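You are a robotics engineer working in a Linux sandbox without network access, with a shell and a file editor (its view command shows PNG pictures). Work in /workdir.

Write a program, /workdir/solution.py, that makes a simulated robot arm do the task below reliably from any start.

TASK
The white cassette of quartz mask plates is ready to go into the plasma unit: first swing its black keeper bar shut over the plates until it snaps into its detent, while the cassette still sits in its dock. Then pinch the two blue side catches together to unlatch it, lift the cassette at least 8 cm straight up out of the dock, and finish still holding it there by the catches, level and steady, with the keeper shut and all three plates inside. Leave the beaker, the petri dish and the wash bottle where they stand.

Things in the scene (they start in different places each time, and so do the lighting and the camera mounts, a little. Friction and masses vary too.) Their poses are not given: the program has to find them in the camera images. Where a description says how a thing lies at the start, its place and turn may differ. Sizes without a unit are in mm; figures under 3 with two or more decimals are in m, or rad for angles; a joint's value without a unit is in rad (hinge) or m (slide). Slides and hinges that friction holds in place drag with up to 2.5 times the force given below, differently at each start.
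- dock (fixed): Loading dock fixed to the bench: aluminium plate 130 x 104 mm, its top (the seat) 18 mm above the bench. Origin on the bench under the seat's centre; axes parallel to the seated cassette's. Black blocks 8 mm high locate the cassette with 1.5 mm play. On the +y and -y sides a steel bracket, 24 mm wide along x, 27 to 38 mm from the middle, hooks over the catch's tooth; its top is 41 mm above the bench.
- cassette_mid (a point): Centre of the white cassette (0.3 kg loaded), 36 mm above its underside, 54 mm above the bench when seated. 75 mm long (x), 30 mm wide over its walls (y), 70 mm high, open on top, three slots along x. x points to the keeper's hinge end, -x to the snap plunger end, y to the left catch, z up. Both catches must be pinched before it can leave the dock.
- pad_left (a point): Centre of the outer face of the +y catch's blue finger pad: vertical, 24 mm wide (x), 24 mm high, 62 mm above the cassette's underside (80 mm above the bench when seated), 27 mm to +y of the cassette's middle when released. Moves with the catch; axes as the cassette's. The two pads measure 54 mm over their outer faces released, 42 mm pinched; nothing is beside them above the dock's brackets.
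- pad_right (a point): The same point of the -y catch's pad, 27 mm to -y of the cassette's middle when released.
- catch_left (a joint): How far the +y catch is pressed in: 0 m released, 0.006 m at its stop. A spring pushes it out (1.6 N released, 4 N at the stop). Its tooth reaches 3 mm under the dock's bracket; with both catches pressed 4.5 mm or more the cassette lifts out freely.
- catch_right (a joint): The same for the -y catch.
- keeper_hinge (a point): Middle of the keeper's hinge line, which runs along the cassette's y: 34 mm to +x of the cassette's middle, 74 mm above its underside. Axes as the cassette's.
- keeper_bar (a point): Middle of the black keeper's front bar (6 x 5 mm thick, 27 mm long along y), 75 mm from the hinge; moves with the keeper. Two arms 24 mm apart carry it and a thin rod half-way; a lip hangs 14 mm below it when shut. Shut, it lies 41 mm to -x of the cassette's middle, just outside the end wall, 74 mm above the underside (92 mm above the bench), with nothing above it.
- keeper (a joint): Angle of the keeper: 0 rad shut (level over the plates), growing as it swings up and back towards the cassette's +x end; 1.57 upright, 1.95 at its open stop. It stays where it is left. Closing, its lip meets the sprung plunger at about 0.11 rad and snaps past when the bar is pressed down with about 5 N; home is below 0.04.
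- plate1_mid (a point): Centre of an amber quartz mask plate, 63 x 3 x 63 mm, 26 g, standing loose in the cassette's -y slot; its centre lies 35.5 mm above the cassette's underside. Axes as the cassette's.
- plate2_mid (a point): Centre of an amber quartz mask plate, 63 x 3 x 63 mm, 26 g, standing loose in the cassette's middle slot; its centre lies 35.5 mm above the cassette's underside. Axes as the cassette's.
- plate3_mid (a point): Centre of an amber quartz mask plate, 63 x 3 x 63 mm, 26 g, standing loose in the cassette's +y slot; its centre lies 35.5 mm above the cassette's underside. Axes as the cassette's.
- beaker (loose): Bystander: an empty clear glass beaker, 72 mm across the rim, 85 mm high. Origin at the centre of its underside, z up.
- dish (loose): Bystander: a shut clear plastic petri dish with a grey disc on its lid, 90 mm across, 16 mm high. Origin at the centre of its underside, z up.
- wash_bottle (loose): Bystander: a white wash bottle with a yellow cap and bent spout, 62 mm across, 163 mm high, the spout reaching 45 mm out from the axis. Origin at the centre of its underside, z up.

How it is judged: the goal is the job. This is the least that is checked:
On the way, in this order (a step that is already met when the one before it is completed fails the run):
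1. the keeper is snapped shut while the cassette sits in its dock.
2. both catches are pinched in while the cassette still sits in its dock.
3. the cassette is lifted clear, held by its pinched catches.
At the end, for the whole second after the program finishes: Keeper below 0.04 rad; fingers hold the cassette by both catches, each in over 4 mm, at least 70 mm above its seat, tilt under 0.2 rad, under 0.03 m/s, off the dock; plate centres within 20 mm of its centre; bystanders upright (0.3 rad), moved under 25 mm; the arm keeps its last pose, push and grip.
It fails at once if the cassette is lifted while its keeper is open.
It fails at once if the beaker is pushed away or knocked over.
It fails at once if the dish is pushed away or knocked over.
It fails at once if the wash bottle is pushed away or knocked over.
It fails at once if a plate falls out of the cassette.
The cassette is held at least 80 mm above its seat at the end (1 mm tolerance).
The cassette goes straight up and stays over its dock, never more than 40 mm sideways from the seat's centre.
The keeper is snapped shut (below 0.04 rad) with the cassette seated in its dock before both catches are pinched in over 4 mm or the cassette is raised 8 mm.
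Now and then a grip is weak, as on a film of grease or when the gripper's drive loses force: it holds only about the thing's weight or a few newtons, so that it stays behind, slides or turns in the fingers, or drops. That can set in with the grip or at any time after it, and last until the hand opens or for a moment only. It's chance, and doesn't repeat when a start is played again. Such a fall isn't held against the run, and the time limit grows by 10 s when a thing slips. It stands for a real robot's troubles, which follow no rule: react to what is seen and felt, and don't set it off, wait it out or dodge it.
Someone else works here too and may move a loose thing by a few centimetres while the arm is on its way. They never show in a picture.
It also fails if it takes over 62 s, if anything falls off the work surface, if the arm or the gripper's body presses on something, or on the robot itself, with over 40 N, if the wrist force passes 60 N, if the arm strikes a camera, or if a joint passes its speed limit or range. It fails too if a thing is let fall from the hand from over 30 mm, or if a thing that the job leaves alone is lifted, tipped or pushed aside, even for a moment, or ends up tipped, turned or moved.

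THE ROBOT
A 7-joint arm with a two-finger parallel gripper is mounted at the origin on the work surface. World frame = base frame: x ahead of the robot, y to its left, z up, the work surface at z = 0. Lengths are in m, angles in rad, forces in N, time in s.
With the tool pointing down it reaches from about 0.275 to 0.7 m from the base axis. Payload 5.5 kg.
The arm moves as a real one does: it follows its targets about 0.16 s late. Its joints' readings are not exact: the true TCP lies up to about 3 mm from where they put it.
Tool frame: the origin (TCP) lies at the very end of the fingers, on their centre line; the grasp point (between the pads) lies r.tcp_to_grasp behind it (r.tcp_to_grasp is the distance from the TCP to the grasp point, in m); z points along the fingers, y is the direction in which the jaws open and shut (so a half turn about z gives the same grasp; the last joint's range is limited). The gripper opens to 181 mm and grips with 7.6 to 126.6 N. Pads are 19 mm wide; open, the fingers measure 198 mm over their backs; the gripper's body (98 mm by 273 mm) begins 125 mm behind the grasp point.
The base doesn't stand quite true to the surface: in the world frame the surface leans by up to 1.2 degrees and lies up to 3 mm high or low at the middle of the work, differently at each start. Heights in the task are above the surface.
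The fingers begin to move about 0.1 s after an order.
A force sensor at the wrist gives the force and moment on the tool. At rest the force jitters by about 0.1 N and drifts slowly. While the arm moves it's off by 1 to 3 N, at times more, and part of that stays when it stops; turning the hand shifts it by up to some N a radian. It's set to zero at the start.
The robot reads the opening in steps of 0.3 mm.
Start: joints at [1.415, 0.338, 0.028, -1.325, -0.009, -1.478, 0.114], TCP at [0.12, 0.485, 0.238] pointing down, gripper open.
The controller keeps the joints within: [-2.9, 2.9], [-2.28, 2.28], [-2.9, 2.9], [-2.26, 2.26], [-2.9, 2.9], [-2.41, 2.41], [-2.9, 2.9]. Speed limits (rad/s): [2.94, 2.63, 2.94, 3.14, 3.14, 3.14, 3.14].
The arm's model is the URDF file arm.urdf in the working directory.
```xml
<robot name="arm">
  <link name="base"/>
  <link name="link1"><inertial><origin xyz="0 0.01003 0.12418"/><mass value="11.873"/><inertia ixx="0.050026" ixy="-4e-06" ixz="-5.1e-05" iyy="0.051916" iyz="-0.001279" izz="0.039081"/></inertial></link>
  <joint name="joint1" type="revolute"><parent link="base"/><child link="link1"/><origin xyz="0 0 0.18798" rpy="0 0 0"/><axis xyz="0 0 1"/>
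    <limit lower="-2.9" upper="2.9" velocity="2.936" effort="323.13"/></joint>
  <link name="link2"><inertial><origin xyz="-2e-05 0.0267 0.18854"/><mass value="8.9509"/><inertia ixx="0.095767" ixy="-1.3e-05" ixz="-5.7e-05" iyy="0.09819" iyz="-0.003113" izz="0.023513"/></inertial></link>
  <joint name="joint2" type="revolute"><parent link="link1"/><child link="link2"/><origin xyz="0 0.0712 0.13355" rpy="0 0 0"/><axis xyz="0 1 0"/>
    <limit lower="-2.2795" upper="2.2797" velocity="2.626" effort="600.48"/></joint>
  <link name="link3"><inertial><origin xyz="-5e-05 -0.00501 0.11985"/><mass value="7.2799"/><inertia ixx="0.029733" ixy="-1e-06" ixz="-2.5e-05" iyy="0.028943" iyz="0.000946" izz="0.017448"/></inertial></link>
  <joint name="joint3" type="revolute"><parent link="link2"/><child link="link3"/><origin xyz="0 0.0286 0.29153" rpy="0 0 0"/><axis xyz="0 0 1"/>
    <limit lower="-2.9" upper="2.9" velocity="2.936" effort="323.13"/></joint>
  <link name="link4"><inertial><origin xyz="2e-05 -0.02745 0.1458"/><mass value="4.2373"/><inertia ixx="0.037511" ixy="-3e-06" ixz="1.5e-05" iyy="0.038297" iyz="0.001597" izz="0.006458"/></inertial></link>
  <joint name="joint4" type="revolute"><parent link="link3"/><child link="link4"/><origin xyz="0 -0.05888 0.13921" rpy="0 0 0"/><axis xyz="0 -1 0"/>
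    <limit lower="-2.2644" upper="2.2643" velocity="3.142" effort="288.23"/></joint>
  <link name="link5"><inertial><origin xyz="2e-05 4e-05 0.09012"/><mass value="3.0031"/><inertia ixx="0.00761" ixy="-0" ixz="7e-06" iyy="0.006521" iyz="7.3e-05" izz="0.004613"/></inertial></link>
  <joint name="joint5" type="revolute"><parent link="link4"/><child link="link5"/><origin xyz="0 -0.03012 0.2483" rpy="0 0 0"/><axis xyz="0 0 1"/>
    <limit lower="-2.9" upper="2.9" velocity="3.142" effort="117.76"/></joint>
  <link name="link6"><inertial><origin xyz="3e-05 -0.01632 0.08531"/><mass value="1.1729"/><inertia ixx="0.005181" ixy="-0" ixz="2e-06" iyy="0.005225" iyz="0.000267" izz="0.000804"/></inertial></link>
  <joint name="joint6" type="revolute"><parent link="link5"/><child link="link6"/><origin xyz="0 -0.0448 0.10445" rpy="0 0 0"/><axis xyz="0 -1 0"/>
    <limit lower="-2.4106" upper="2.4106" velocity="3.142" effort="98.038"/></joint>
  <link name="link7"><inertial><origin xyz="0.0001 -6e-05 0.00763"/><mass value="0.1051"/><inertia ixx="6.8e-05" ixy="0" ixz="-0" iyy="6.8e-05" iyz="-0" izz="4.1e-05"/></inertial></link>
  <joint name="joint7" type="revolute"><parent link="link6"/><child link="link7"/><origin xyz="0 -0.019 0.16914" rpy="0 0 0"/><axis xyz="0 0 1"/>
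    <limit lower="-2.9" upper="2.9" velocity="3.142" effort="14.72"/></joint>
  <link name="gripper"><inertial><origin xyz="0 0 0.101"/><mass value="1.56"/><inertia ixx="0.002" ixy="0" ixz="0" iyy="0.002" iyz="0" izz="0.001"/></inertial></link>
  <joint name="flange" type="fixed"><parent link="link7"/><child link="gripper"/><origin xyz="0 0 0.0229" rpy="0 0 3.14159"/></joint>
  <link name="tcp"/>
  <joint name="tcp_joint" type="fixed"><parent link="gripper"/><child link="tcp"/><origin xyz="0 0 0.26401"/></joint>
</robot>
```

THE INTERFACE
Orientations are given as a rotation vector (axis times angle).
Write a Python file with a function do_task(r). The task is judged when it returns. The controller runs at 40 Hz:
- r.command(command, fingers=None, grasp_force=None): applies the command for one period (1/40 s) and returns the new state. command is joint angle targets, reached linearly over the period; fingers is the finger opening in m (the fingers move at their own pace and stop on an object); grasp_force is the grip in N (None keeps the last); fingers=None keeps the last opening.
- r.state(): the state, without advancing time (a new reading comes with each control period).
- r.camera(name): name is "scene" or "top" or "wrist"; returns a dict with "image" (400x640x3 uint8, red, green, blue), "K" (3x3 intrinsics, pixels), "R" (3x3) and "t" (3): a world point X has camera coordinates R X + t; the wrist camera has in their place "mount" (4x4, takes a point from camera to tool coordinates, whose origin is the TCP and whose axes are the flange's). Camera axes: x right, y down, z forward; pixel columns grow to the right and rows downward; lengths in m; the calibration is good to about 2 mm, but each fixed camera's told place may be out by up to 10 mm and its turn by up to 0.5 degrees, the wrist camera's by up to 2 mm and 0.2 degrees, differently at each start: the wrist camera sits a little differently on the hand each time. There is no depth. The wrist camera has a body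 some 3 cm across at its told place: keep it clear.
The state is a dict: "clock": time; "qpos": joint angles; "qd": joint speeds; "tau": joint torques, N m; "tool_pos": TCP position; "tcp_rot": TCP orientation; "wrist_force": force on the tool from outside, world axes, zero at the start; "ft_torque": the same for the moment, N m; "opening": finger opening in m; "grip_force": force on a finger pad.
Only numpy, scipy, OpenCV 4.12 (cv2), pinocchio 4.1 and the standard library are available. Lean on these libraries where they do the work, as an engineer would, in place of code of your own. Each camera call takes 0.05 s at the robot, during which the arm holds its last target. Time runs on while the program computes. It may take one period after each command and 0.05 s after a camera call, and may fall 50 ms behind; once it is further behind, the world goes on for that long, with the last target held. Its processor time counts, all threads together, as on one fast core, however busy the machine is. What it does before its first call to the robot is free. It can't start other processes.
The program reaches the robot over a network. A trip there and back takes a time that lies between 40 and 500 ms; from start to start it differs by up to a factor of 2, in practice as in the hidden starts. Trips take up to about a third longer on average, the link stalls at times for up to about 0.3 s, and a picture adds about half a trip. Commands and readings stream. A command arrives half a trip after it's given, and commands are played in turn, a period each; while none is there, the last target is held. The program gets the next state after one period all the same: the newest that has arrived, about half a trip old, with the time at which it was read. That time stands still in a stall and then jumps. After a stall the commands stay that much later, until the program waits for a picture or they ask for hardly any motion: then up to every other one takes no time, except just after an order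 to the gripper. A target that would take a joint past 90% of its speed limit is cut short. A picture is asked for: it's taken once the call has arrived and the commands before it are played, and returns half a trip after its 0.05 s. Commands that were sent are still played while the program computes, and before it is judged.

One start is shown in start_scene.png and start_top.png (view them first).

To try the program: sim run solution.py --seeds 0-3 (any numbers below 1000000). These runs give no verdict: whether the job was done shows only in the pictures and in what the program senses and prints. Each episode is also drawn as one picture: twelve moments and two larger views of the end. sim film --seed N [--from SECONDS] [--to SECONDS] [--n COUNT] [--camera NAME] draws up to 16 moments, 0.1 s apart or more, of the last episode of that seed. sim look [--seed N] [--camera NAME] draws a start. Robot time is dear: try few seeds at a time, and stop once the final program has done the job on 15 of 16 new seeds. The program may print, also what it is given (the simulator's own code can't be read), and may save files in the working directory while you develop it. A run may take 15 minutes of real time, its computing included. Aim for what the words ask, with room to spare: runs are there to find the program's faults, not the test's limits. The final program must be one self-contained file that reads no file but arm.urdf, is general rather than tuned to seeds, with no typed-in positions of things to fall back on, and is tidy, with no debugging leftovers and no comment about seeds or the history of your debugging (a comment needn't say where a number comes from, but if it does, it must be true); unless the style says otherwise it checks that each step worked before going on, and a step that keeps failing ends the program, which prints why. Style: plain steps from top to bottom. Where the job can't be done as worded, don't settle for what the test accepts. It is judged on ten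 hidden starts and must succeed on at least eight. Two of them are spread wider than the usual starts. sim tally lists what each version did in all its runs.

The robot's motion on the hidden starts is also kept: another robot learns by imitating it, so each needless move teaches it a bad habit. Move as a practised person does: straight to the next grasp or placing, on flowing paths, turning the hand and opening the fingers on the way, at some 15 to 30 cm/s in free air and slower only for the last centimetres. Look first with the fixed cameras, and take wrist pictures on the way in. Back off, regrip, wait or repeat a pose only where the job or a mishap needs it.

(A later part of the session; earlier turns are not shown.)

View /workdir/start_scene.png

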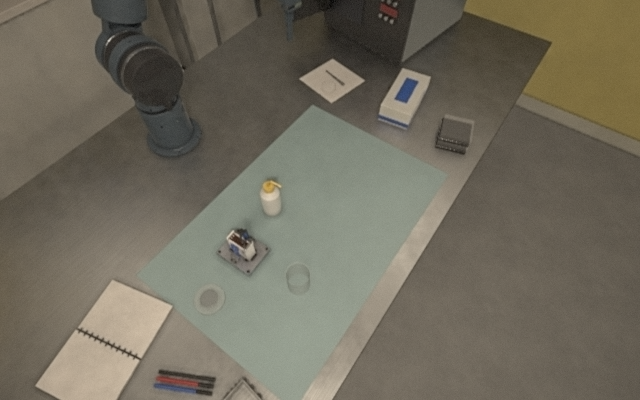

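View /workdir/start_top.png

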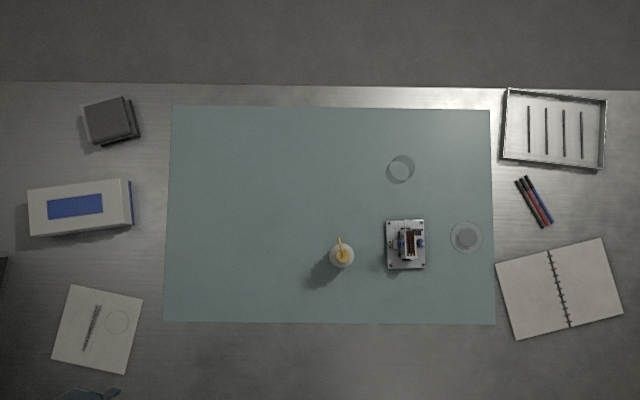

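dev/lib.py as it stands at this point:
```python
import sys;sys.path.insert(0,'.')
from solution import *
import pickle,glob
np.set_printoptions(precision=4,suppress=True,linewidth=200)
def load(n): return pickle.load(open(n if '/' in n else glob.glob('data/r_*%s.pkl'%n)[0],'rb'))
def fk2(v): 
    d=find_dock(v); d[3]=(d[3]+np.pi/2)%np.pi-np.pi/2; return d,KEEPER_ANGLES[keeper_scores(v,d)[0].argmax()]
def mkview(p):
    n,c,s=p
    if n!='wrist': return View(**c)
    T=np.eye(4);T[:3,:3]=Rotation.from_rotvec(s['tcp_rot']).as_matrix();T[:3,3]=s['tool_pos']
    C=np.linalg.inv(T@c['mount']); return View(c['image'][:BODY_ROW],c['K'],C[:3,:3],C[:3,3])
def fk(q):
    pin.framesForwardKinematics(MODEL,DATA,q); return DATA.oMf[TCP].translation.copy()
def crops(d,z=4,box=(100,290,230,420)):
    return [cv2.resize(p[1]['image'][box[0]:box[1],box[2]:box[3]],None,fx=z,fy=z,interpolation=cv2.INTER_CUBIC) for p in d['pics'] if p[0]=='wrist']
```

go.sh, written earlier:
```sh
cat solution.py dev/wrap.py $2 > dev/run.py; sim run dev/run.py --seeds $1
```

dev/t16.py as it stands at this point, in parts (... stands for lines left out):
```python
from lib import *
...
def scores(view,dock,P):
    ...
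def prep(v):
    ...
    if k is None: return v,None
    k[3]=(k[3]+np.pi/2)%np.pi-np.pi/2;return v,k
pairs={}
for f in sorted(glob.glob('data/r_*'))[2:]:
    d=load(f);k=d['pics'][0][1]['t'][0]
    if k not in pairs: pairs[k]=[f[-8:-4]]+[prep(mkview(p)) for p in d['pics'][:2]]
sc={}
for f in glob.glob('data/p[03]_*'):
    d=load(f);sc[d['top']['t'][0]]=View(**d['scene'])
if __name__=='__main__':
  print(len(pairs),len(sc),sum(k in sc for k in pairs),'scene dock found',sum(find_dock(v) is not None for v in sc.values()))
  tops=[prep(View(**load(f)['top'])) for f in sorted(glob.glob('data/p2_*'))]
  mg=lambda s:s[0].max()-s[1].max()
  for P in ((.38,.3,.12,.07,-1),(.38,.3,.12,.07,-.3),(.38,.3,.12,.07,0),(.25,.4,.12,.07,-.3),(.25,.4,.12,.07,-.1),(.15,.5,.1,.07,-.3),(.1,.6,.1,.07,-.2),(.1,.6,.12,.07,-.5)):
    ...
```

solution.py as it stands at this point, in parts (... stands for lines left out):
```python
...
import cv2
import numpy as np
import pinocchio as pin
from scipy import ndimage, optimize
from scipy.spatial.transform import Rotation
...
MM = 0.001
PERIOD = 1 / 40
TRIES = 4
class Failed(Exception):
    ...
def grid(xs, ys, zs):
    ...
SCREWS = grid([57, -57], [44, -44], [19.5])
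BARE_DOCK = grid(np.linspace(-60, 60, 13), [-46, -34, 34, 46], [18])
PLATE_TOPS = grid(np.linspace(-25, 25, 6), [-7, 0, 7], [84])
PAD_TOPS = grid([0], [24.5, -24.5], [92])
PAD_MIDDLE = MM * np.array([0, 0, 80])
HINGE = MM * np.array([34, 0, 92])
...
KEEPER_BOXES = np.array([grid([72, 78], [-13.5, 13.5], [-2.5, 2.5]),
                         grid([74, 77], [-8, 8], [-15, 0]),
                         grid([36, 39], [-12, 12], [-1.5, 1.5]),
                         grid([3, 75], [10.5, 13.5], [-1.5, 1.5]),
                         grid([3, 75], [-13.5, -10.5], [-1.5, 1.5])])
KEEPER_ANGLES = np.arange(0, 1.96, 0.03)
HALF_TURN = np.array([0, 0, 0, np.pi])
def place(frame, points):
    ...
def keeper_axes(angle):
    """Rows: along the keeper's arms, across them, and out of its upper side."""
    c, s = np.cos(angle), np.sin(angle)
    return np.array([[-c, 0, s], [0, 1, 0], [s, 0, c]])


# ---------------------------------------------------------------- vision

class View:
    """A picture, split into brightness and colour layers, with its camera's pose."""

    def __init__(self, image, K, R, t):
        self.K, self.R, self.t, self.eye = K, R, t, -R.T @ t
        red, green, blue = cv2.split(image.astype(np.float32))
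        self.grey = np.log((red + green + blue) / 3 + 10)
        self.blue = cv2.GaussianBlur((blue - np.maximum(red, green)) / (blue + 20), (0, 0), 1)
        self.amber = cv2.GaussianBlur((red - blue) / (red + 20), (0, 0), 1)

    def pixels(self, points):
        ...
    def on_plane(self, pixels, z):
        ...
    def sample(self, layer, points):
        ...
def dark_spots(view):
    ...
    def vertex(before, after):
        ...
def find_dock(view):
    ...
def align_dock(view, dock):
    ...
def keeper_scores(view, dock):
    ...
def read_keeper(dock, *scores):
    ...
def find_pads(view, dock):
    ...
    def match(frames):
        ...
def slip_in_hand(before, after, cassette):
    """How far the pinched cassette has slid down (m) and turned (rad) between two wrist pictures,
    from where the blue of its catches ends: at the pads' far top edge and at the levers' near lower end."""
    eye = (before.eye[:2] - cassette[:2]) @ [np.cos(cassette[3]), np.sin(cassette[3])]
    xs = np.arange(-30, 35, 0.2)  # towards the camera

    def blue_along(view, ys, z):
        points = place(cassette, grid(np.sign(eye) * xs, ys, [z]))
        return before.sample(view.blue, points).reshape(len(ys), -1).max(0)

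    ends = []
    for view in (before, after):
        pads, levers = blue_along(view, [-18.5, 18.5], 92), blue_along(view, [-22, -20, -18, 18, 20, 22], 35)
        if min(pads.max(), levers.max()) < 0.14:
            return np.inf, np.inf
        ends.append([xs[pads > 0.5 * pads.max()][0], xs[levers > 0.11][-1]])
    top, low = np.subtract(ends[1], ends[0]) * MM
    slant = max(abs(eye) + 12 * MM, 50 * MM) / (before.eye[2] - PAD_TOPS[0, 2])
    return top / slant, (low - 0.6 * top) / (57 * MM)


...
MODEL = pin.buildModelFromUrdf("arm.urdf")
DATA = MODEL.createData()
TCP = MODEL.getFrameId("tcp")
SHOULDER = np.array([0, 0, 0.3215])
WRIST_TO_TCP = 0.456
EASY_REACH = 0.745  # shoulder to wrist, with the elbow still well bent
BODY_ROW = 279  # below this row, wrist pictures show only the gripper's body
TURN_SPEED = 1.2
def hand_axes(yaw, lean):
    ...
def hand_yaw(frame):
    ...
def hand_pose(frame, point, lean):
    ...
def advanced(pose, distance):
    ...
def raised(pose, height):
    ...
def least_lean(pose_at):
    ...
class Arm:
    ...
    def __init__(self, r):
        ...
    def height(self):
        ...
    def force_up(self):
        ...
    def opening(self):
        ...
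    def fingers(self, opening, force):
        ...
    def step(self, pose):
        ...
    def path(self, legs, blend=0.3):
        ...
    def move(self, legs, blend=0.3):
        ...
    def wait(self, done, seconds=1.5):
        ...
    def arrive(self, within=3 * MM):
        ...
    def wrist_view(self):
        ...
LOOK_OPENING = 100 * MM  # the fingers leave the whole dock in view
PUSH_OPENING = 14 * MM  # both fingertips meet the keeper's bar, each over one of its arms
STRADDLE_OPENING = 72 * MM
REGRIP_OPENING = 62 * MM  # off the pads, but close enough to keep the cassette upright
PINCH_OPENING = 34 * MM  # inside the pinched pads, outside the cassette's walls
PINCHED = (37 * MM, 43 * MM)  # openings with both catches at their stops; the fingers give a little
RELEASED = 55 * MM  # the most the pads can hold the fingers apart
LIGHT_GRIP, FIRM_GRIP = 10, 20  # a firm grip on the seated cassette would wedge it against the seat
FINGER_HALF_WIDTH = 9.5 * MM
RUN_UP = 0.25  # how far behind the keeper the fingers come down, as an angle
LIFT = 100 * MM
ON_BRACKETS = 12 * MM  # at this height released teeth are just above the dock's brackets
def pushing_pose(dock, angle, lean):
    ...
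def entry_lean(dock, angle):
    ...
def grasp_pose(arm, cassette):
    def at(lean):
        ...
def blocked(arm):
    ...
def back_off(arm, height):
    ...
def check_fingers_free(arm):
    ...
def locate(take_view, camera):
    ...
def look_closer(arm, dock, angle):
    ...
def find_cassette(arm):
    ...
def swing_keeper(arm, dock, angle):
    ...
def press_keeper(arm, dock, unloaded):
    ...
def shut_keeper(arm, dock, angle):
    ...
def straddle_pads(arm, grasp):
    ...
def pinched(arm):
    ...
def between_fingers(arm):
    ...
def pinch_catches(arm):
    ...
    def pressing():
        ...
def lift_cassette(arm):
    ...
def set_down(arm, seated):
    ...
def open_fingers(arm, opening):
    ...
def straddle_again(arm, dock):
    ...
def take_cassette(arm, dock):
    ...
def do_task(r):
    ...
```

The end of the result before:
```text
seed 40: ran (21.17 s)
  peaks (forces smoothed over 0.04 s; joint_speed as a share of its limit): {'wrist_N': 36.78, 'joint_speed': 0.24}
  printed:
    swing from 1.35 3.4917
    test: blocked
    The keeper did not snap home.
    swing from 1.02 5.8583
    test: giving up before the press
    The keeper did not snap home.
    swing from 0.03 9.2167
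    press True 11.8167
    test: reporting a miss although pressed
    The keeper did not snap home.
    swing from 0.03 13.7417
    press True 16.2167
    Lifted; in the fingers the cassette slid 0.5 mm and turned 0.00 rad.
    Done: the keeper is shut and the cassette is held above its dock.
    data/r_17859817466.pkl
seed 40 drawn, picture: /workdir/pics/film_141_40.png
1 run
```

```bash
cd /workdir && sim run solution.py --seeds 300-307
```

```text
seed 300: ran (13.06 s, 0.12 s of it while the program computed)
  peaks (forces smoothed over 0.04 s; joint_speed as a share of its limit): {'wrist_N': 16.25, 'joint_speed': 0.23}
  printed:
    Lifted; in the fingers the cassette slid 0.5 mm and turned 0.00 rad.
    Done: the keeper is shut and the cassette is held above its dock.
seed 301: ran (6.17 s, 0.51 s of it while the program computed)
  peaks (forces smoothed over 0.04 s; joint_speed as a share of its limit): {'wrist_N': 1.4, 'joint_speed': 0.26}
  printed:
    Stopped: the wrist camera does not show the dock.
seed 302: ran (13.18 s, 0.47 s of it while the program computed)
  peaks (forces smoothed over 0.04 s; joint_speed as a share of its limit): {'wrist_N': 14.27, 'joint_speed': 0.23}
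  printed:
    Lifted; in the fingers the cassette slid 0.5 mm and turned 0.01 rad.
    Done: the keeper is shut and the cassette is held above its dock.
seed 303: ran (12.95 s, 0.24 s of it while the program computed)
  peaks (forces smoothed over 0.04 s; joint_speed as a share of its limit): {'wrist_N': 12.13, 'joint_speed': 0.22}
  printed:
    Lifted; in the fingers the cassette slid 1.0 mm and turned 0.01 rad.
    Done: the keeper is shut and the cassette is held above its dock.
seed 304: ran (13.11 s, 0.24 s of it while the program computed)
  peaks (forces smoothed over 0.04 s; joint_speed as a share of its limit): {'wrist_N': 13.71, 'joint_speed': 0.22}
  printed:
    Lifted; in the fingers the cassette slid 0.5 mm and turned 0.03 rad.
    Done: the keeper is shut and the cassette is held above its dock.
seed 305: ran (12.39 s)
  peaks (forces smoothed over 0.04 s; joint_speed as a share of its limit): {'wrist_N': 13.6, 'joint_speed': 0.25}
  printed:
    Lifted; in the fingers the cassette slid 0.5 mm and turned 0.02 rad.
    Done: the keeper is shut and the cassette is held above its dock.
seed 306: ran (13.29 s, 0.3 s of it while the program computed)
  peaks (forces smoothed over 0.04 s; joint_speed as a share of its limit): {'wrist_N': 18.22, 'joint_speed': 0.28}
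  printed:
    Lifted; in the fingers the cassette slid 1.5 mm and turned 0.02 rad.
    Done: the keeper is shut and the cassette is held above its dock.
seed 307: ran (12.25 s)
  peaks (forces smoothed over 0.04 s; joint_speed as a share of its limit): {'wrist_N': 10.68, 'joint_speed': 0.21}
  printed:
    Lifted; in the fingers the cassette slid 0.5 mm and turned 0.02 rad.
    Done: the keeper is shut and the cassette is held above its dock.
seed 300 drawn, picture: /workdir/pics/film_149_300.png
seed 301 drawn, picture: /workdir/pics/film_149_301.png
seed 302 drawn, picture: /workdir/pics/film_149_302.png
seed 303 drawn, picture: /workdir/pics/film_149_303.png
seed 304 drawn, picture: /workdir/pics/film_149_304.png
seed 305 drawn, picture: /workdir/pics/film_149_305.png
seed 306 drawn, picture: /workdir/pics/film_149_306.png
seed 307 drawn, picture: /workdir/pics/film_149_307.png
8 run
```

View /workdir/pics/film_149_301.png

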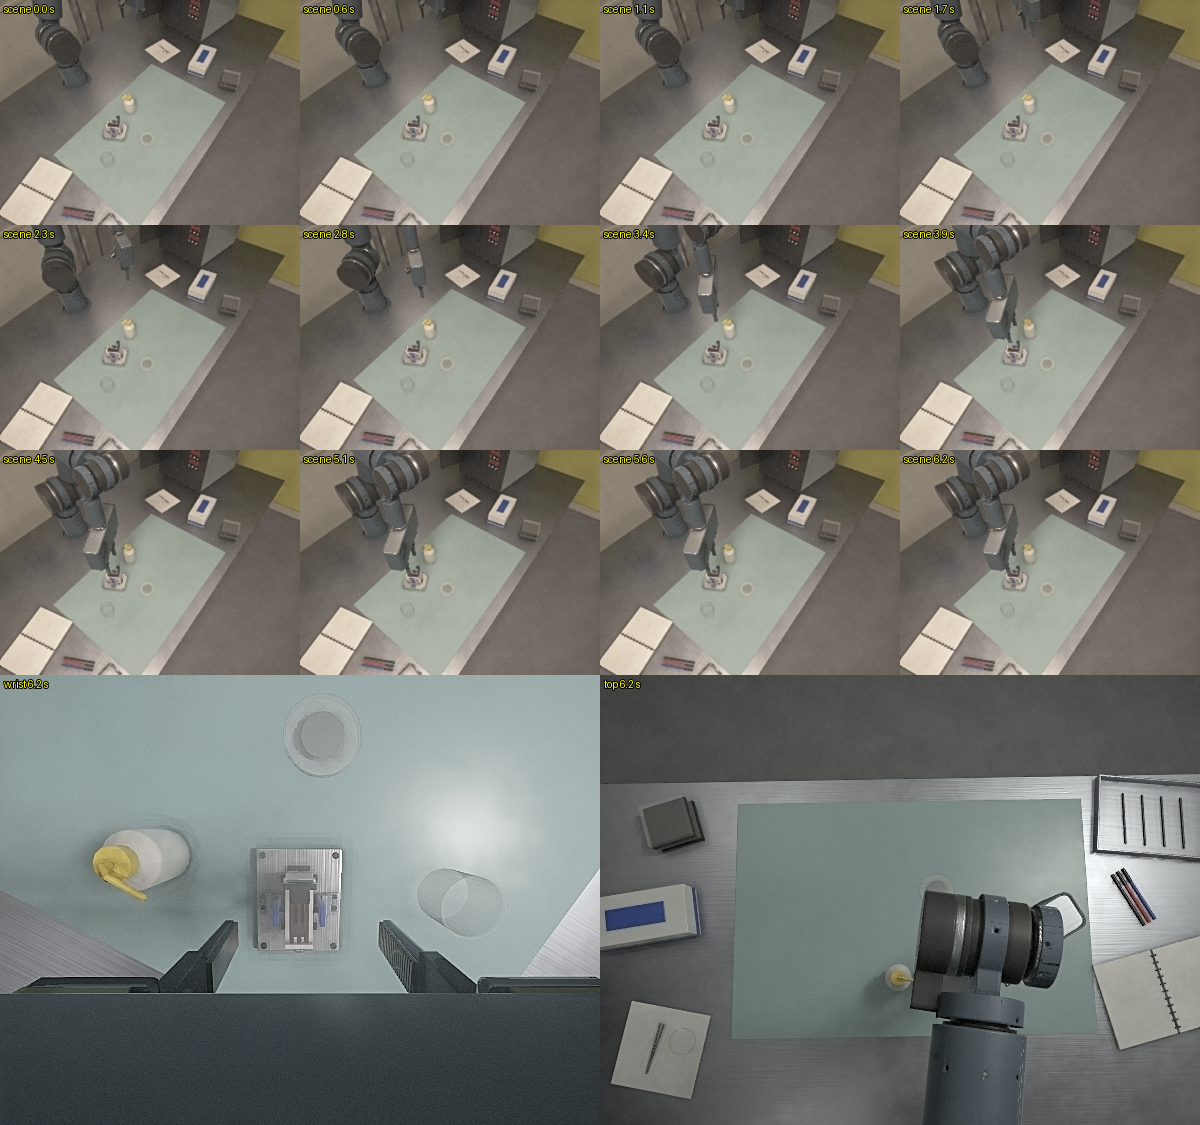

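```bash
cd /workdir && sh dev/go.sh 301 | tee /tmp/o; N=$(grep -o 'data/r_[0-9]*.pkl' /tmp/o); cat > dev/t19.py <<'E'
from lib import *
d=load(sys.argv[1])
top=mkview(d['pics'][0]); rough=find_dock(top); print(rough)
v=mkview(d['pics'][2])
dark,spots=dark_spots(v)
uv=v.pixels(place(rough,SCREWS)); D=np.linalg.norm(uv[:,None]-spots,axis=2); print(uv,D.min(1),len(spots))
s=spots[D.argmin(1)]; print([dark[int(round(b)),int(round(a))] for a,b in s])
fit=optimize.least_squares(lambda f:np.r_[(v.pixels(place(f,SCREWS))-s).ravel(),f[2]/.03],rough); f=fit.x; print(f,fit.fun)
print('pads',v.sample(cv2.dilate(v.blue,None),place(f,PAD_TOPS)),'plates',v.sample(v.amber,place(f,PLATE_TOPS)).mean(),'tint',np.median(v.sample(v.amber,place(f,BARE_DOCK))))
w=keeper_scores(v,f); sc=mkview(d['pics'][1]); a=keeper_scores(top,rough)+keeper_scores(sc,align_dock(sc,rough))
for x in (a,w): print(x.max(1),KEEPER_ANGLES[x.argmax(1)])
cv2.imwrite('pics/z.png',crops(d)[0][...,::-1])
E
python dev/t19.py $N
```

View /workdir/pics/z.png

```text
seed 301: ran (5.67 s)
  peaks (forces smoothed over 0.04 s; joint_speed as a share of its limit): {'wrist_N': 1.4, 'joint_speed': 0.26}
  printed:
    Stopped: the wrist camera does not show the dock.
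    data/r_17953370793.pkl
seed 301 drawn, picture: /workdir/pics/film_150_301.png
1 run
[ 0.4989 -0.1463 -0.0041  0.52  ]
[[291.1026 159.9735]
 [292.4261 241.0805]
 [357.1284 160.0459]
 [354.9931 241.1458]] [7.4177 7.2252 3.3969 6.6828] 125
[np.float32(0.13354683), np.float32(0.20990992), np.float32(0.09901047), np.float32(0.20332193)]
[ 0.4999 -0.1395  0.0012  0.4634] [ 3.7891  0.019  -0.0956 -0.0635 -3.7749 -3.0351  0.0708  3.2478  0.0385]
pads [0.1412 0.1469] plates 0.023400389 tint -0.017184483
[30.9374  7.3414] [1.74 0.39]
[-4.0441 -9.3872] [1.56 0.72]
```

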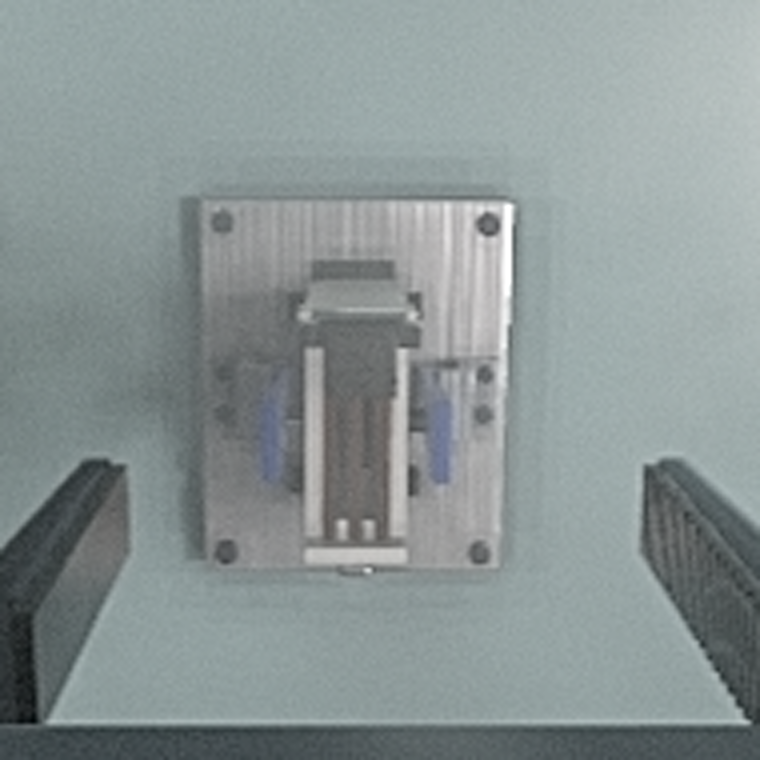

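```bash
cd /workdir && cat > dev/t20.py <<'E'
from lib import *
def raw(p):
    n,c,s=p
    if n!='wrist': return c['image']
    return c['image'][:BODY_ROW]
items=[];seen=set()
for f in sorted(glob.glob('data/r_*'))[2:]:
    d=load(f);k=d['pics'][0][1]['t'][0]
    if k in seen: continue
    seen.add(k)
    items.append((f[-8:-4],d['pics'][0])); items.append((f[-8:-4],[p for p in d['pics'] if p[0]=='wrist'][0]))
for f in sorted(glob.glob('data/p2_*')): items.append((f[-8:-4],('top',load(f)['top'],None)))
if __name__=='__main__':
  rows={'top':[],'wrist':[]}
  for n,p in items:
    v=mkview(p);f=find_dock(v)
    if f is None:
        print('none',n,p[0]); f=np.array([.4999,-.1395,.0012,.50])
    dark,_=dark_spots(v)
    g=raw(p).astype(np.float32).mean(2)
    u=v.pixels(place(f,[0,0,.05]))[0].astype(int);h=int(.06*v.K[0,0]/v.eye[2])
    w=cv2.blur(g,(2,2))[u[1]-h:u[1]+h,u[0]-h:u[0]+h]
    rows[p[0]].append([int(n) if n.isdigit() else 0,w.min()/w.mean(),w.min(),w.mean(),np.sort(v.sample(cv2.dilate(dark,None),place(f,SCREWS)))[1],v.sample(cv2.dilate(v.blue,None),place(f,PAD_TOPS)).min(),v.sample(v.amber,place(f,PLATE_TOPS)).mean(),h])
  for k,r in rows.items():
    r=np.array(r);r=r[np.argsort(-r[:,1])];print(k,len(r));print(r[:10].round(2));print(np.median(r,0).round(2),r.min(0).round(2))
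E
python dev/t20.py; python dev/t16.py | head -1
```

```text
none 0793 wrist
top 82
[[3225.      0.58   65.42  113.3     0.21    0.09    0.05   21.  ]
 [2351.      0.49   44.5    91.4     0.25    0.15    0.08   21.  ]
 [6967.      0.43   57.92  133.31    0.25    0.14    0.11   21.  ]
 [5502.      0.43   55.08  129.43    0.24    0.15    0.07   21.  ]
 [1924.      0.42   39.58   95.32    0.29    0.17    0.12   21.  ]
 [9247.      0.41   46.25  112.77    0.29    0.12    0.09   21.  ]
 [7172.      0.41   43.75  106.99    0.28    0.1     0.08   21.  ]
 [9152.      0.4    37.75   93.49    0.3     0.15    0.12   21.  ]
 [5595.      0.39   38.75   99.71    0.26    0.11    0.05   21.  ]
 [ 663.      0.38   41.42  108.79    0.23    0.12    0.05   21.  ]]
[5582.      0.24   26.17  104.69    0.29    0.15    0.12   21.  ] [ 0.    0.12 10.67 84.91  0.2   0.09  0.05 21.  ]
wrist 42
[[ 793.      0.57   78.75  137.42    0.15    0.14    0.02   43.  ]
 [9443.      0.27   30.42  112.03    0.35    0.25    0.11   43.  ]
 [8847.      0.27   35.    131.03    0.28    0.25    0.18   43.  ]
 [5269.      0.23   35.08  155.71    0.38    0.25    0.1    42.  ]
 [ 554.      0.22   22.5   104.01    0.37    0.25    0.14   42.  ]
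 [2917.      0.22   25.25  117.28    0.39    0.28    0.08   43.  ]
 [8291.      0.2    27.33  134.34    0.34    0.24    0.09   43.  ]
 [3109.      0.2    24.    118.09    0.38    0.23    0.11   43.  ]
 [9100.      0.2    26.83  135.25    0.31    0.24    0.11   43.  ]
 [5641.      0.2    22.67  115.46    0.41    0.25    0.12   43.  ]]
[5556.      0.02    2.71  127.29    0.45    0.26    0.15   43.  ] [382.     0.     0.   104.01   0.15   0.14   0.02  42.  ]
42 40 38 scene dock found 8
Traceback (most recent call last):
  File "/workdir/dev/t16.py", line 35, in <module>
    T=[scores(*p[1],P) for p in pairs.values()];W=[scores(*p[2],P) for p in pairs.values()];O=[scores(*t,P) for t in tops]
                                                   ~~~~~~^^^^^^^^^
  File "/workdir/dev/t16.py", line 6, in scores
    uv = np.concatenate([view.pixels(place(f, corners)) for f in (dock,dock+HALF_TURN)])
                                                                       ~~~~^~~~~~~~~~
TypeError: unsupported operand type(s) for +: 'NoneType' and 'float'
```

```bash
cd /workdir && cat > dev/t21.py <<'E'
from t20 import *
ims=[p[1]['image'] for n,p in items if (n,p[0]) in (('0793','wrist'),('3225','top'),('2351','top'),('9443','wrist'))]
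cv2.imwrite('pics/z.png',np.vstack([np.hstack(ims[:2]),np.hstack(ims[2:4])])[...,::-1])
E
python dev/t21.py
```

View /workdir/pics/z.png

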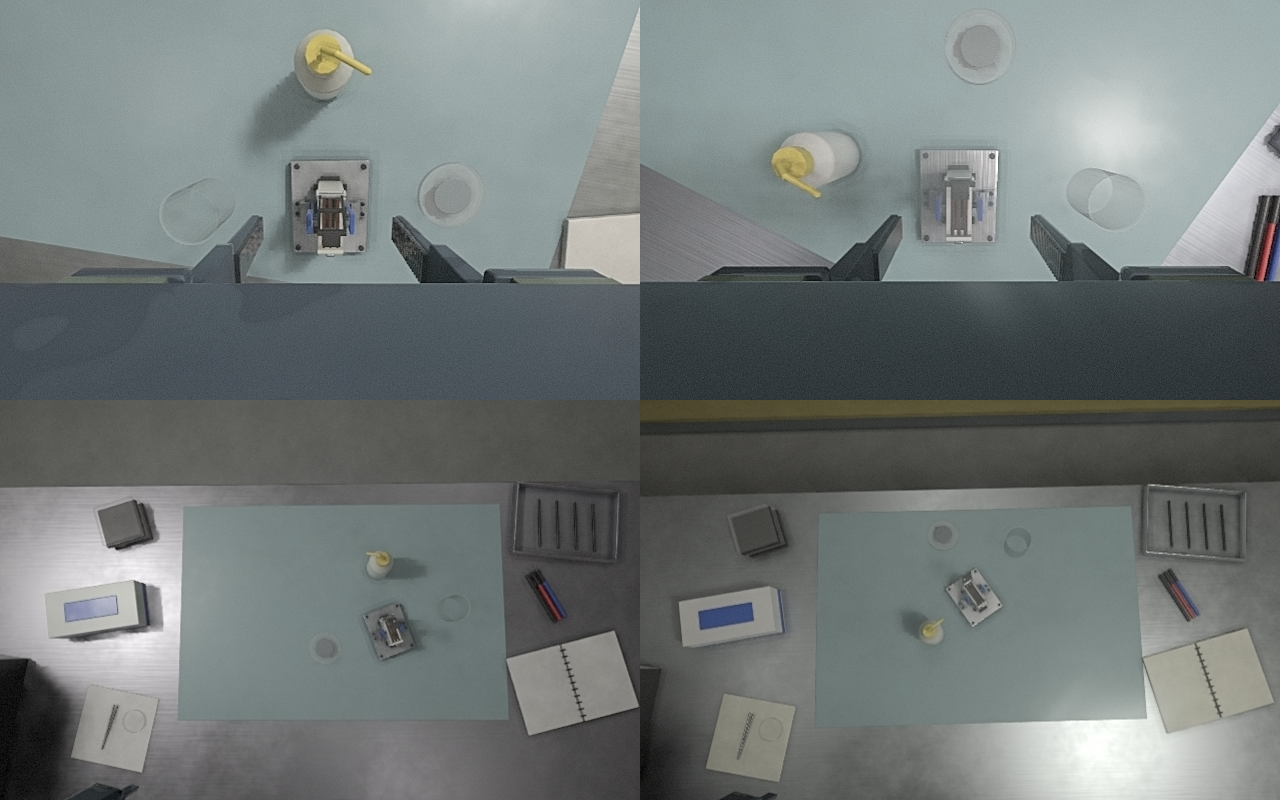

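```bash
cd /workdir && cat > dev/t22.py <<'E'
from t20 import *
import solution as S, time
Base=S.View
def unveil(image,K,eye,P):
    mm,ratio,cap=P
    image=image.astype(np.float32)
    if mm==0: return image
    n=int(mm*MM*K[0,0]/eye[2])|1
    grey=cv2.blur(image.mean(2),(2,2))
    darkest=cv2.blur(cv2.erode(grey,np.ones((n,n))),(n,n)); mean=cv2.blur(grey,(n,n))
    veil=np.clip((darkest-ratio*mean)/(1-ratio),0,cap*mean)
    return np.maximum(image-veil[...,None],0)*(mean/(mean-veil+1e-3))[...,None]
def smudge(image,u,a,sig,rng):
    if a==0: return image
    y,x=np.mgrid[:image.shape[0],:image.shape[1]]
    w=(a*np.exp(-((x-u[0])**2+(y-u[1])**2)/2/sig**2))[...,None]
    im=image.astype(np.float32); V=0.5*cv2.GaussianBlur(im,(0,0),20)+0.5*im.mean()*1.25
    return np.clip(im*(1-w)+w*V+rng.normal(0,2.5,im.shape)*np.sqrt(w),0,255).astype(np.uint8)
def build(p,P,im=None):
    v=mkview(p); im=raw(p) if im is None else im
    return Base(unveil(im,v.K,v.eye,P),v.K,v.R,v.t)
def ranked(view,truth):
    dark, spots = dark_spots(view)
    xy = view.on_plane(spots, SCREWS[0, 2])[:, :2]
    diagonal = SCREWS[0] - SCREWS[3]
    gap = xy[:, None] - xy
    i, j = np.nonzero(np.triu(abs(np.linalg.norm(gap, axis=2) - np.linalg.norm(diagonal)) < 6 * MM))
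    bearing, corner = np.arctan2(gap[i, j, 1], gap[i, j, 0]), np.arctan2(diagonal[1], diagonal[0])
    frames = np.vstack([np.c_[(xy[i] + xy[j]) / 2, np.zeros(len(i)), bearing + turn] for turn in (corner, -corner)])
    screws = np.clip(view.sample(cv2.dilate(dark, None), place(frames, SCREWS)) / 0.25, 0.3, 1).prod(1)
    pads = np.clip(view.sample(cv2.dilate(view.blue, None), place(frames, PAD_TOPS)).min(1) / 0.12, 0, 1)
    plates = np.clip(view.sample(view.amber, place(frames, PLATE_TOPS)).mean(1) / 0.1, 0.05, 1)
    s = screws * pads * plates
    ok=(np.linalg.norm(frames[:,:2]-truth[:2],axis=1)<.004)&(abs(np.sin(frames[:,3]-truth[3]))<.05)
    far=np.linalg.norm(frames[:,:2]-truth[:2],axis=1)>.02
    return np.r_[0,s[ok]].max(),np.r_[0,s[far]].max(),len(spots)
truth=[]
for n,p in items:
    f=find_dock(mkview(p))
    if f is None: f=find_dock(build(p,(70,.15,.7))); print(n,f)
    f[3]=(f[3]+np.pi/2)%np.pi-np.pi/2; truth.append(f)
if __name__=='__main__':
 for a in (0,.5,.65):
  rng=np.random.default_rng(0)
  ims=[raw(p) if n in('0793','3225','2351') else smudge(raw(p),mkview(p).pixels(place(f,[0,0,.05]))[0]+rng.normal(0,10,2),a,45,rng) for (n,p),f in zip(items,truth)]
  for P in ((0,0,0),(70,.15,.7),(100,.15,.7),(70,.25,.6),(100,.2,.6)):
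    for cam in ('top','wrist'):
        R=[]
        for (n,p),f,im in zip(items,truth,ims):
            if p[0]!=cam: continue
            v=build(p,P,im);g=find_dock(v);k=keeper_scores(v,f)
            R.append([*ranked(v,f),np.nan if g is None else np.linalg.norm(g[:3]-f[:3])*1e3,k[0].max()-k[1].max()])
        R=np.array(R)
        print(a,P,cam,'true',np.sort(R[:,0])[:3].round(2),'junk',np.sort(R[:,1])[-2:].round(2),'spots',int(R[:,2].max()),'miss',np.isnan(R[:,3]).sum(),'err',np.nanmax(np.r_[0,R[:,3]]).round(1),'end',np.sort(R[:,4])[:3].round(1),np.median(R[:,4]).round(1))
E
python dev/t22.py
```

```text
0793 [ 0.4999 -0.1363 -0.0011  0.5125]
0 (0, 0, 0) top true [0.2  0.27 0.4 ] junk [0.02 0.03] spots 700 miss 0 err 0.0 end [-0.5  0.2  1.3] 10.5
0 (0, 0, 0) wrist true [0.09 0.64 0.8 ] junk [0.   0.01] spots 198 miss 1 err 0.0 end [4.  4.7 6.7] 25.2
0 (70, 0.15, 0.7) top true [1. 1. 1.] junk [0.09 0.11] spots 1271 miss 0 err 3.5 end [-3.8 -1.7 -1.5] 13.5
0 (70, 0.15, 0.7) wrist true [0.64 0.68 0.9 ] junk [0.01 0.02] spots 284 miss 0 err 0.7 end [0.2 4.7 6.7] 27.2
0 (100, 0.15, 0.7) top true [0.97 1.   1.  ] junk [0.07 0.07] spots 1225 miss 0 err 3.0 end [-1.  -0.9  1.9] 13.2
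0 (100, 0.15, 0.7) wrist true [0.58 0.64 0.85] junk [0.01 0.01] spots 262 miss 0 err 0.4 end [3.7 4.7 6.7] 26.9
0 (70, 0.25, 0.6) top true [0.9 0.9 0.9] junk [0.05 0.05] spots 1062 miss 0 err 2.7 end [-1.3  3.7  4.4] 12.5
0 (70, 0.25, 0.6) wrist true [0.56 0.64 0.8 ] junk [0.01 0.01] spots 257 miss 0 err 0.5 end [3.4 4.7 6.7] 27.0
0 (100, 0.2, 0.6) top true [0.87 0.93 0.94] junk [0.05 0.05] spots 1051 miss 0 err 2.7 end [-0.7  3.   3.7] 12.5
0 (100, 0.2, 0.6) wrist true [0.53 0.64 0.8 ] junk [0.01 0.01] spots 243 miss 0 err 0.4 end [4.  4.7 6.7] 26.8
0.5 (0, 0, 0) top true [0. 0. 0.] junk [0.02 0.02] spots 686 miss 77 err 0.7 end [-2.4 -1.8 -1.6] 2.5
0.5 (0, 0, 0) wrist true [0.09 0.21 0.24] junk [0.   0.01] spots 184 miss 1 err 0.6 end [-3.2 -2.8 -0. ] 8.7
0.5 (70, 0.15, 0.7) top true [0.22 0.51 0.52] junk [0.09 0.1 ] spots 1274 miss 0 err 3.6 end [-2.   0.2  4.2] 13.0
0.5 (70, 0.15, 0.7) wrist true [0.6  0.68 0.72] junk [0.01 0.02] spots 282 miss 0 err 0.8 end [-5.4  7.   7.2] 23.3
0.5 (100, 0.15, 0.7) top true [0.2  0.46 0.48] junk [0.05 0.08] spots 1240 miss 0 err 3.4 end [-1.2  3.   3.7] 13.2
0.5 (100, 0.15, 0.7) wrist true [0.48 0.58 0.66] junk [0.01 0.01] spots 257 miss 0 err 0.8 end [1.3 5.1 7.2] 21.6
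0.5 (70, 0.25, 0.6) top true [0.15 0.33 0.35] junk [0.05 0.06] spots 1060 miss 0 err 3.1 end [2.5 2.6 4.3] 12.6
0.5 (70, 0.25, 0.6) wrist true [0.52 0.56 0.6 ] junk [0.01 0.01] spots 256 miss 0 err 0.6 end [1.1 5.4 6.1] 19.6
0.5 (100, 0.2, 0.6) top true [0.16 0.36 0.39] junk [0.05 0.06] spots 1050 miss 0 err 3.1 end [-0.2  2.1  3.4] 12.2
0.5 (100, 0.2, 0.6) wrist true [0.46 0.53 0.56] junk [0.01 0.01] spots 241 miss 0 err 0.6 end [3.6 4.5 5.8] 19.6
0.65 (0, 0, 0) top true [0. 0. 0.] junk [0.02 0.02] spots 677 miss 79 err 0.0 end [-2.4 -2.2 -2.2] 1.8
0.65 (0, 0, 0) wrist true [0.08 0.08 0.09] junk [0.   0.01] spots 174 miss 11 err 0.7 end [-10.3  -8.7  -5.9] 5.7
0.65 (70, 0.15, 0.7) top true [0.04 0.05 0.06] junk [0.09 0.1 ] spots 1272 miss 5 err 3.9 end [2.8 4.1 4.4] 11.6
0.65 (70, 0.15, 0.7) wrist true [0.56 0.58 0.58] junk [0.01 0.02] spots 280 miss 0 err 0.9 end [-6.6  3.4  4.1] 17.8
0.65 (100, 0.15, 0.7) top true [0.04 0.05 0.05] junk [0.05 0.07] spots 1233 miss 5 err 3.9 end [0.9 1.9 3. ] 11.5
0.65 (100, 0.15, 0.7) wrist true [0.39 0.4  0.43] junk [0.01 0.01] spots 256 miss 0 err 1.0 end [0.2 1.9 2.1] 15.4
0.65 (70, 0.25, 0.6) top true [0.03 0.04 0.04] junk [0.05 0.06] spots 1054 miss 9 err 3.2 end [-0.1  1.4  1.9] 8.9
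0.65 (70, 0.25, 0.6) wrist true [0.47 0.49 0.49] junk [0.01 0.01] spots 251 miss 0 err 0.7 end [-1.4 -0.2  2.2] 13.8
0.65 (100, 0.2, 0.6) top true [0.03 0.04 0.05] junk [0.05 0.06] spots 1045 miss 9 err 3.2 end [-0.5  0.7  1.2] 9.0
0.65 (100, 0.2, 0.6) wrist true [0.32 0.35 0.35] junk [0.01 0.01] spots 240 miss 0 err 0.8 end [-1.8  1.6  2.2] 13.0
```

```bash
cd /workdir && cp solution.py dev/solution_before_veil.py && python - <<'E'
s=open('solution.py').read()
s=s.replace('''class View:
''','''def clear_haze(image, size):
    """Restore the contrast under a smudge on the lens: near the dock, every patch of
    `size` pixels holds something almost black."""
    grey = cv2.blur(cv2.cvtColor(image, cv2.COLOR_RGB2GRAY).astype(np.float32) + 1, (2, 2))
    mean = cv2.blur(grey, (size, size))[..., None]
    darkest = cv2.blur(cv2.erode(grey, np.ones((size, size))), (size, size))[..., None]
    haze = np.clip((darkest / mean - 0.15) / 0.85, 0, 0.7)
    return np.maximum(image - haze * mean, 0) / (1 - haze)


class View:
''')
s=s.replace("cv2.split(image.astype(np.float32))","cv2.split(clear_haze(image, int(100 * MM * K[0, 0] / self.eye[2])))")
open('solution.py','w').write(s)
E
cat > dev/t23.py <<'E'
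from lib import *
import time, importlib.util
sp=importlib.util.spec_from_file_location('old','dev/solution_before_veil.py');old=importlib.util.module_from_spec(sp);sp.loader.exec_module(old)
def smudge(image,u,a,sig,rng):
    if a==0: return image
    y,x=np.mgrid[:image.shape[0],:image.shape[1]]
    w=(a*np.exp(-((x-u[0])**2+(y-u[1])**2)/2/sig**2))[...,None]
    im=image.astype(np.float32); V=0.5*cv2.GaussianBlur(im,(0,0),20)+0.5*im.mean()*1.25
    return np.clip(im*(1-w)+w*V+rng.normal(0,2.5,im.shape)*np.sqrt(w),0,255).astype(np.uint8)
def sm(p,u,a,rng): return (p[0],dict(p[1],image=smudge(p[1]['image'],u,a,45,rng)),p[2])
def oldview(p):
    v=mkview(p); return old.View(p[1]['image'][:BODY_ROW],v.K,v.R,v.t)
def cas(p):
    s=p[2];Rm=Rotation.from_rotvec(s['tcp_rot']).as_matrix()
    return np.r_[s['tool_pos']-G*Rm[:,2]-PAD_MIDDLE,np.arctan2(Rm[1,0],Rm[0,0])]
G=float(sys.argv[1]) if len(sys.argv)>1 else .0095
runs=[]
for f in sorted(glob.glob('data/r_*'))[-36:]:
    d=load(f);w=[p for p in d['pics'] if p[0]=='wrist']
    if len(w)>=3 and .037<w[-1][2]['opening']<.043 and .037<w[-2][2]['opening']<.043: runs.append((f[-8:-4],w[-2],w[-1]))
if __name__=='__main__':
  rng=np.random.default_rng(1)
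  for n,b,a in runs:
    c=cas(b); o=[old.slip_in_hand(oldview(b),oldview(a),c),slip_in_hand(mkview(b),mkview(a),c)]
    for k in (.5,.65):
        u=np.array([325,215])+rng.normal(0,20,2); o.append(slip_in_hand(mkview(sm(b,u,k,rng)),mkview(sm(a,u,k,rng)),c))
    print(n,(np.array(o)*[1e3,1]).round(2).tolist())
E
grep -rn "tcp_to_grasp" dev/*.py | head -3; grep -n "0\.0[0-9]*.*grasp\|advanced" dev/t1[0-2].py | head; python dev/t23.py
```

```text
dev/probe0.py:9:        print(s, r.tcp_to_grasp, dir(r))
dev/run.py:361:        return advanced(hand_pose(cassette, PAD_MIDDLE, lean), arm.r.tcp_to_grasp)
dev/run.py:509:    cassette = advanced(grasp, -arm.r.tcp_to_grasp)[:4] - np.r_[PAD_MIDDLE, 0]
2826 [[1.58, 0.0], [1.58, 0.0], [0.53, -0.02], [1.05, -0.0]]
9296 [[0.0, -0.01], [0.53, -0.01], [0.53, -0.01], [0.0, -0.0]]
8298 [[0.0, 0.05], [0.0, 0.05], [0.5, 0.05], [0.5, 0.06]]
9100 [[0.49, 0.01], [0.0, 0.01], [0.0, 0.01], [-0.49, 0.02]]
2887 [[2.0, 0.0], [2.0, 0.0], [2.0, 0.0], [2.0, 0.0]]
4822 [[1.0, 0.01], [1.0, 0.01], [1.0, 0.01], [2.51, 0.01]]
6559 [[0.5, 0.03], [0.5, 0.03], [1.0, 0.03], [1.0, 0.03]]
3089 [[0.49, 0.04], [0.49, 0.04], [0.0, 0.03], [0.0, 0.05]]
3511 [[-0.98, 0.03], [-0.49, 0.03], [-0.49, 0.03], [0.0, 0.03]]
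2209 [[0.97, 0.03], [0.97, 0.03], [0.49, 0.04], [inf, inf]]
1497 [[1.0, 0.0], [1.0, 0.0], [1.49, 0.0], [0.5, 0.01]]
2925 [[0.49, -0.0], [0.49, -0.0], [0.49, 0.0], [0.49, -0.0]]
7126 [[0.0, 0.02], [0.5, 0.02], [0.0, 0.02], [0.5, 0.01]]
9825 [[0.49, -0.01], [0.49, -0.01], [0.0, 0.0], [0.99, 0.02]]
2163 [[0.0, 0.02], [0.0, 0.02], [-0.48, 0.03], [-1.44, 0.03]]
0382 [[-0.49, 0.03], [-0.49, 0.03], [-0.49, 0.04], [1.94, 0.03]]
4441 [[-0.5, 0.03], [-0.5, 0.03], [-0.5, 0.03], [-0.5, 0.03]]
7668 [[0.49, -0.01], [0.49, -0.01], [-0.49, 0.01], [0.0, 0.01]]
5007 [[0.0, 0.03], [0.0, 0.03], [0.0, 0.03], [1.47, 0.03]]
5595 [[0.49, 0.02], [0.49, 0.02], [0.49, 0.03], [0.0, 0.02]]
5502 [[0.97, -0.0], [0.97, -0.0], [0.49, 0.0], [0.97, 0.0]]
5372 [[0.5, 0.04], [0.5, 0.04], [1.01, 0.04], [0.5, 0.05]]
0815 [[0.0, 0.01], [0.0, 0.01], [0.98, 0.01], [0.0, 0.02]]
9443 [[1.48, 0.01], [1.48, 0.02], [1.48, 0.02], [1.48, 0.0]]
2535 [[1.48, 0.01], [1.48, 0.01], [1.48, 0.01], [1.48, 0.01]]
2685 [[1.48, 0.0], [1.48, 0.0], [1.48, 0.0], [1.97, 0.01]]
7213 [[0.49, 0.0], [0.49, 0.0], [0.0, 0.01], [0.49, 0.03]]
7712 [[1.6, -0.01], [1.6, -0.01], [1.6, -0.01], [1.6, -0.0]]
2917 [[1.0, -0.0], [1.0, 0.0], [1.0, 0.01], [1.0, 0.0]]
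7466 [[0.49, 0.0], [0.49, 0.0], [-0.49, 0.02], [0.0, 0.01]]
```

```bash
cd /workdir && python - <<'E'
s=open('solution.py').read()
old=s[s.index("    ends = []\n"):s.index("    top, low = np.subtract")]
new='''    ends, edge = [], None
    for view in (before, after):
        pads, levers = blue_along(view, [-18.5, 18.5], 92), blue_along(view, [-22, -20, -18, 18, 20, 22], 35)
        edge = edge or np.clip(0.5 * levers.max(), 0.04, 0.11)
        if min(pads.max(), levers.max()) < 1.25 * edge:
            return np.inf, np.inf
        ends.append([xs[pads > 0.5 * pads.max()][0], xs[levers > edge][-1]])
'''
s=s.replace(old,new)
open('solution.py','w').write(s)
E
python dev/t23.py | awk 'NR>0' | head -40
cat > dev/t24.py <<'E'
from t23 import *
sc={}
for f in glob.glob('data/p[03]_*'):
    d=load(f);sc[d['top']['t'][0]]=('scene',d['scene'],None)
T={}
for f in sorted(glob.glob('data/r_*'))[2:]:
    d=load(f);k=d['pics'][0][1]['t'][0]
    s=[p for p in d['pics'] if p[0]=='scene'];s=s[0] if s else sc.get(k)
    if s: T[k]=(f[-8:-4],d['pics'][0],s,[p for p in d['pics'] if p[0]=='wrist'][0])
nm=lambda f:np.r_[f[:3],(f[3]+np.pi/2)%np.pi-np.pi/2]
rng=np.random.default_rng(0);ref={}
for A in ((0,0,0),(.55,0,0),(0,.55,0),(0,0,.6),(.45,.45,.45)):
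    R=[]
    for n,*P in T.values():
        if n not in ref: c=nm(find_dock(mkview(P[2])))
        else:
            c=ref[n][0]
            if n!='0793': P=[sm(p,mkview(p).pixels(place(c,[0,0,.05]))[0]+rng.normal(0,10,2),a,rng) for p,a in zip(P,A)]
        t=time.process_time(); top=mkview(P[0]);rough=nm(find_dock(top));t1=time.process_time()
        s=mkview(P[1]);a=keeper_scores(top,rough)+keeper_scores(s,align_dock(s,rough));t2=time.process_time()
        w=mkview(P[2]);dk=nm(find_dock(w));b=keeper_scores(w,dk);t3=time.process_time()
        fr,ang=read_keeper(dk,a,b); ref.setdefault(n,(c,ang))
        R.append([a[0].max()-a[1].max(),(a+b)[0].max()-(a+b)[1].max(),ang-ref[n][1],KEEPER_ANGLES[a[0].argmax()]-KEEPER_ANGLES[b[0].argmax()],t1-t,t2-t1,t3-t2])
    R=np.array(R);print(A,len(R),'afar',np.sort(R[:,0])[:3].round(1),'all',np.sort(R[:,1])[:3].round(1),'dang',np.sort(R[:,2])[[0,1,-2,-1]].round(2),'afar-wrist',np.sort(R[:,3])[[0,1,-2,-1]].round(2),'t',R[:,4:].mean(0).round(3),R[:,4:].max(0).round(3))
E
python dev/t24.py
```

```text
2826 [[1.58, 0.0], [1.58, 0.0], [0.53, -0.02], [1.05, -0.0]]
9296 [[0.0, -0.01], [0.53, -0.01], [0.53, -0.01], [0.0, -0.01]]
8298 [[0.0, 0.05], [0.0, 0.05], [0.5, 0.05], [0.5, 0.06]]
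9100 [[0.49, 0.01], [0.0, 0.01], [0.0, 0.01], [-0.49, 0.02]]
2887 [[2.0, 0.0], [2.0, 0.0], [2.0, 0.0], [2.0, 0.0]]
4822 [[1.0, 0.01], [1.0, 0.01], [1.0, 0.01], [2.51, 0.01]]
6559 [[0.5, 0.03], [0.5, 0.03], [1.0, 0.03], [1.0, 0.03]]
3089 [[0.49, 0.04], [0.49, 0.04], [0.0, 0.03], [0.0, 0.05]]
3511 [[-0.98, 0.03], [-0.49, 0.03], [-0.49, 0.03], [0.0, 0.03]]
2209 [[0.97, 0.03], [0.97, 0.03], [0.49, 0.04], [0.97, 0.03]]
1497 [[1.0, 0.0], [1.0, 0.0], [1.49, 0.0], [0.5, 0.01]]
2925 [[0.49, -0.0], [0.49, -0.0], [0.49, 0.0], [0.49, -0.0]]
7126 [[0.0, 0.02], [0.5, 0.02], [0.0, 0.02], [0.5, 0.01]]
9825 [[0.49, -0.01], [0.49, -0.01], [0.0, 0.0], [0.99, 0.02]]
2163 [[0.0, 0.02], [0.0, 0.02], [-0.48, 0.03], [-1.44, 0.03]]
0382 [[-0.49, 0.03], [-0.49, 0.03], [-0.49, 0.04], [1.94, 0.03]]
4441 [[-0.5, 0.03], [-0.5, 0.03], [-0.5, 0.03], [-0.5, 0.03]]
7668 [[0.49, -0.01], [0.49, -0.01], [-0.49, 0.01], [0.0, 0.01]]
5007 [[0.0, 0.03], [0.0, 0.03], [0.0, 0.03], [1.47, 0.02]]
5595 [[0.49, 0.02], [0.49, 0.02], [0.49, 0.03], [0.0, 0.02]]
5502 [[0.97, -0.0], [0.97, -0.0], [0.49, 0.0], [0.97, 0.0]]
5372 [[0.5, 0.04], [0.5, 0.04], [1.01, 0.04], [0.5, 0.05]]
0815 [[0.0, 0.01], [0.0, 0.01], [0.98, 0.01], [0.0, 0.02]]
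9443 [[1.48, 0.01], [1.48, 0.02], [1.48, 0.02], [1.48, 0.0]]
2535 [[1.48, 0.01], [1.48, 0.01], [1.48, 0.01], [1.48, 0.01]]
2685 [[1.48, 0.0], [1.48, 0.0], [1.48, 0.0], [1.97, 0.01]]
7213 [[0.49, 0.0], [0.49, 0.0], [0.0, 0.01], [0.49, 0.02]]
7712 [[1.6, -0.01], [1.6, -0.01], [1.6, -0.01], [1.6, -0.0]]
2917 [[1.0, -0.0], [1.0, 0.0], [1.0, 0.01], [1.0, 0.0]]
7466 [[0.49, 0.0], [0.49, 0.0], [-0.49, 0.02], [0.0, 0.01]]
(0, 0, 0) 42 afar [2.9 3.6 8.1] all [17.2 28.2 28.3] dang [0. 0. 0. 0.] afar-wrist [-0.06 -0.03  0.09  0.09] t [0.102 0.037 0.032] [0.279 0.051 0.037]
(0.55, 0, 0) 42 afar [3.5 6.  8.9] all [17.3 26.8 28. ] dang [-0.03 -0.03  0.03  0.03] afar-wrist [-0.06 -0.06  0.06  0.09] t [0.097 0.038 0.034] [0.263 0.068 0.065]
(0, 0.55, 0) 42 afar [3.8 4.6 6.8] all [18.1 28.  29. ] dang [-0.03 -0.03  0.03  0.21] afar-wrist [-0.06 -0.03  0.09  0.21] t [0.097 0.034 0.031] [0.512 0.037 0.039]
(0, 0, 0.6) 42 afar [2.9 3.6 8.1] all [12.4 20.2 22.4] dang [-0.03 -0.03  0.06  0.15] afar-wrist [-0.15 -0.06  0.09  0.33] t [0.091 0.034 0.03 ] [0.36  0.04  0.033]
(0.45, 0.45, 0.45) 42 afar [5.2 5.7 5.8] all [11.9 22.3 24.8] dang [-0.06 -0.03  0.03  0.03] afar-wrist [-0.06 -0.03  0.09  0.09] t [0.094 0.033 0.03 ] [0.285 0.038 0.033]
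```

```bash
cd /workdir && sed -i 's/        edge = edge or np.clip(0.5 \* levers.max(), 0.04, 0.11)/        edge = edge or np.clip(0.5 * levers.max(), 0.04, 0.11)  # set by the first picture/' solution.py && (cat dev/drop.py; echo "MODES=['low']") > dev/d2.py; sh dev/go.sh 301; sh dev/go.sh 301 dev/d2.py
```

```text
seed 301: ran (13.07 s, 0.25 s of it while the program computed)
  peaks (forces smoothed over 0.04 s; joint_speed as a share of its limit): {'wrist_N': 15.07, 'joint_speed': 0.26}
  printed:
    Lifted; in the fingers the cassette slid 2.0 mm and turned -0.00 rad.
    Done: the keeper is shut and the cassette is held above its dock.
    data/r_18470473583.pkl
seed 301 drawn, picture: /workdir/pics/film_151_301.png
1 run
seed 301: ran (15.48 s, 0.17 s of it while the program computed)
  peaks (forces smoothed over 0.04 s; joint_speed as a share of its limit): {'wrist_N': 16.14, 'joint_speed': 0.26}
  printed:
    test mode low
    The grip on the catches did not hold.
    Lifted; in the fingers the cassette slid 0.0 mm and turned 0.02 rad.
    Done: the keeper is shut and the cassette is held above its dock.
    data/r_18487049598.pkl
seed 301 drawn, picture: /workdir/pics/film_152_301.png
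1 run
```

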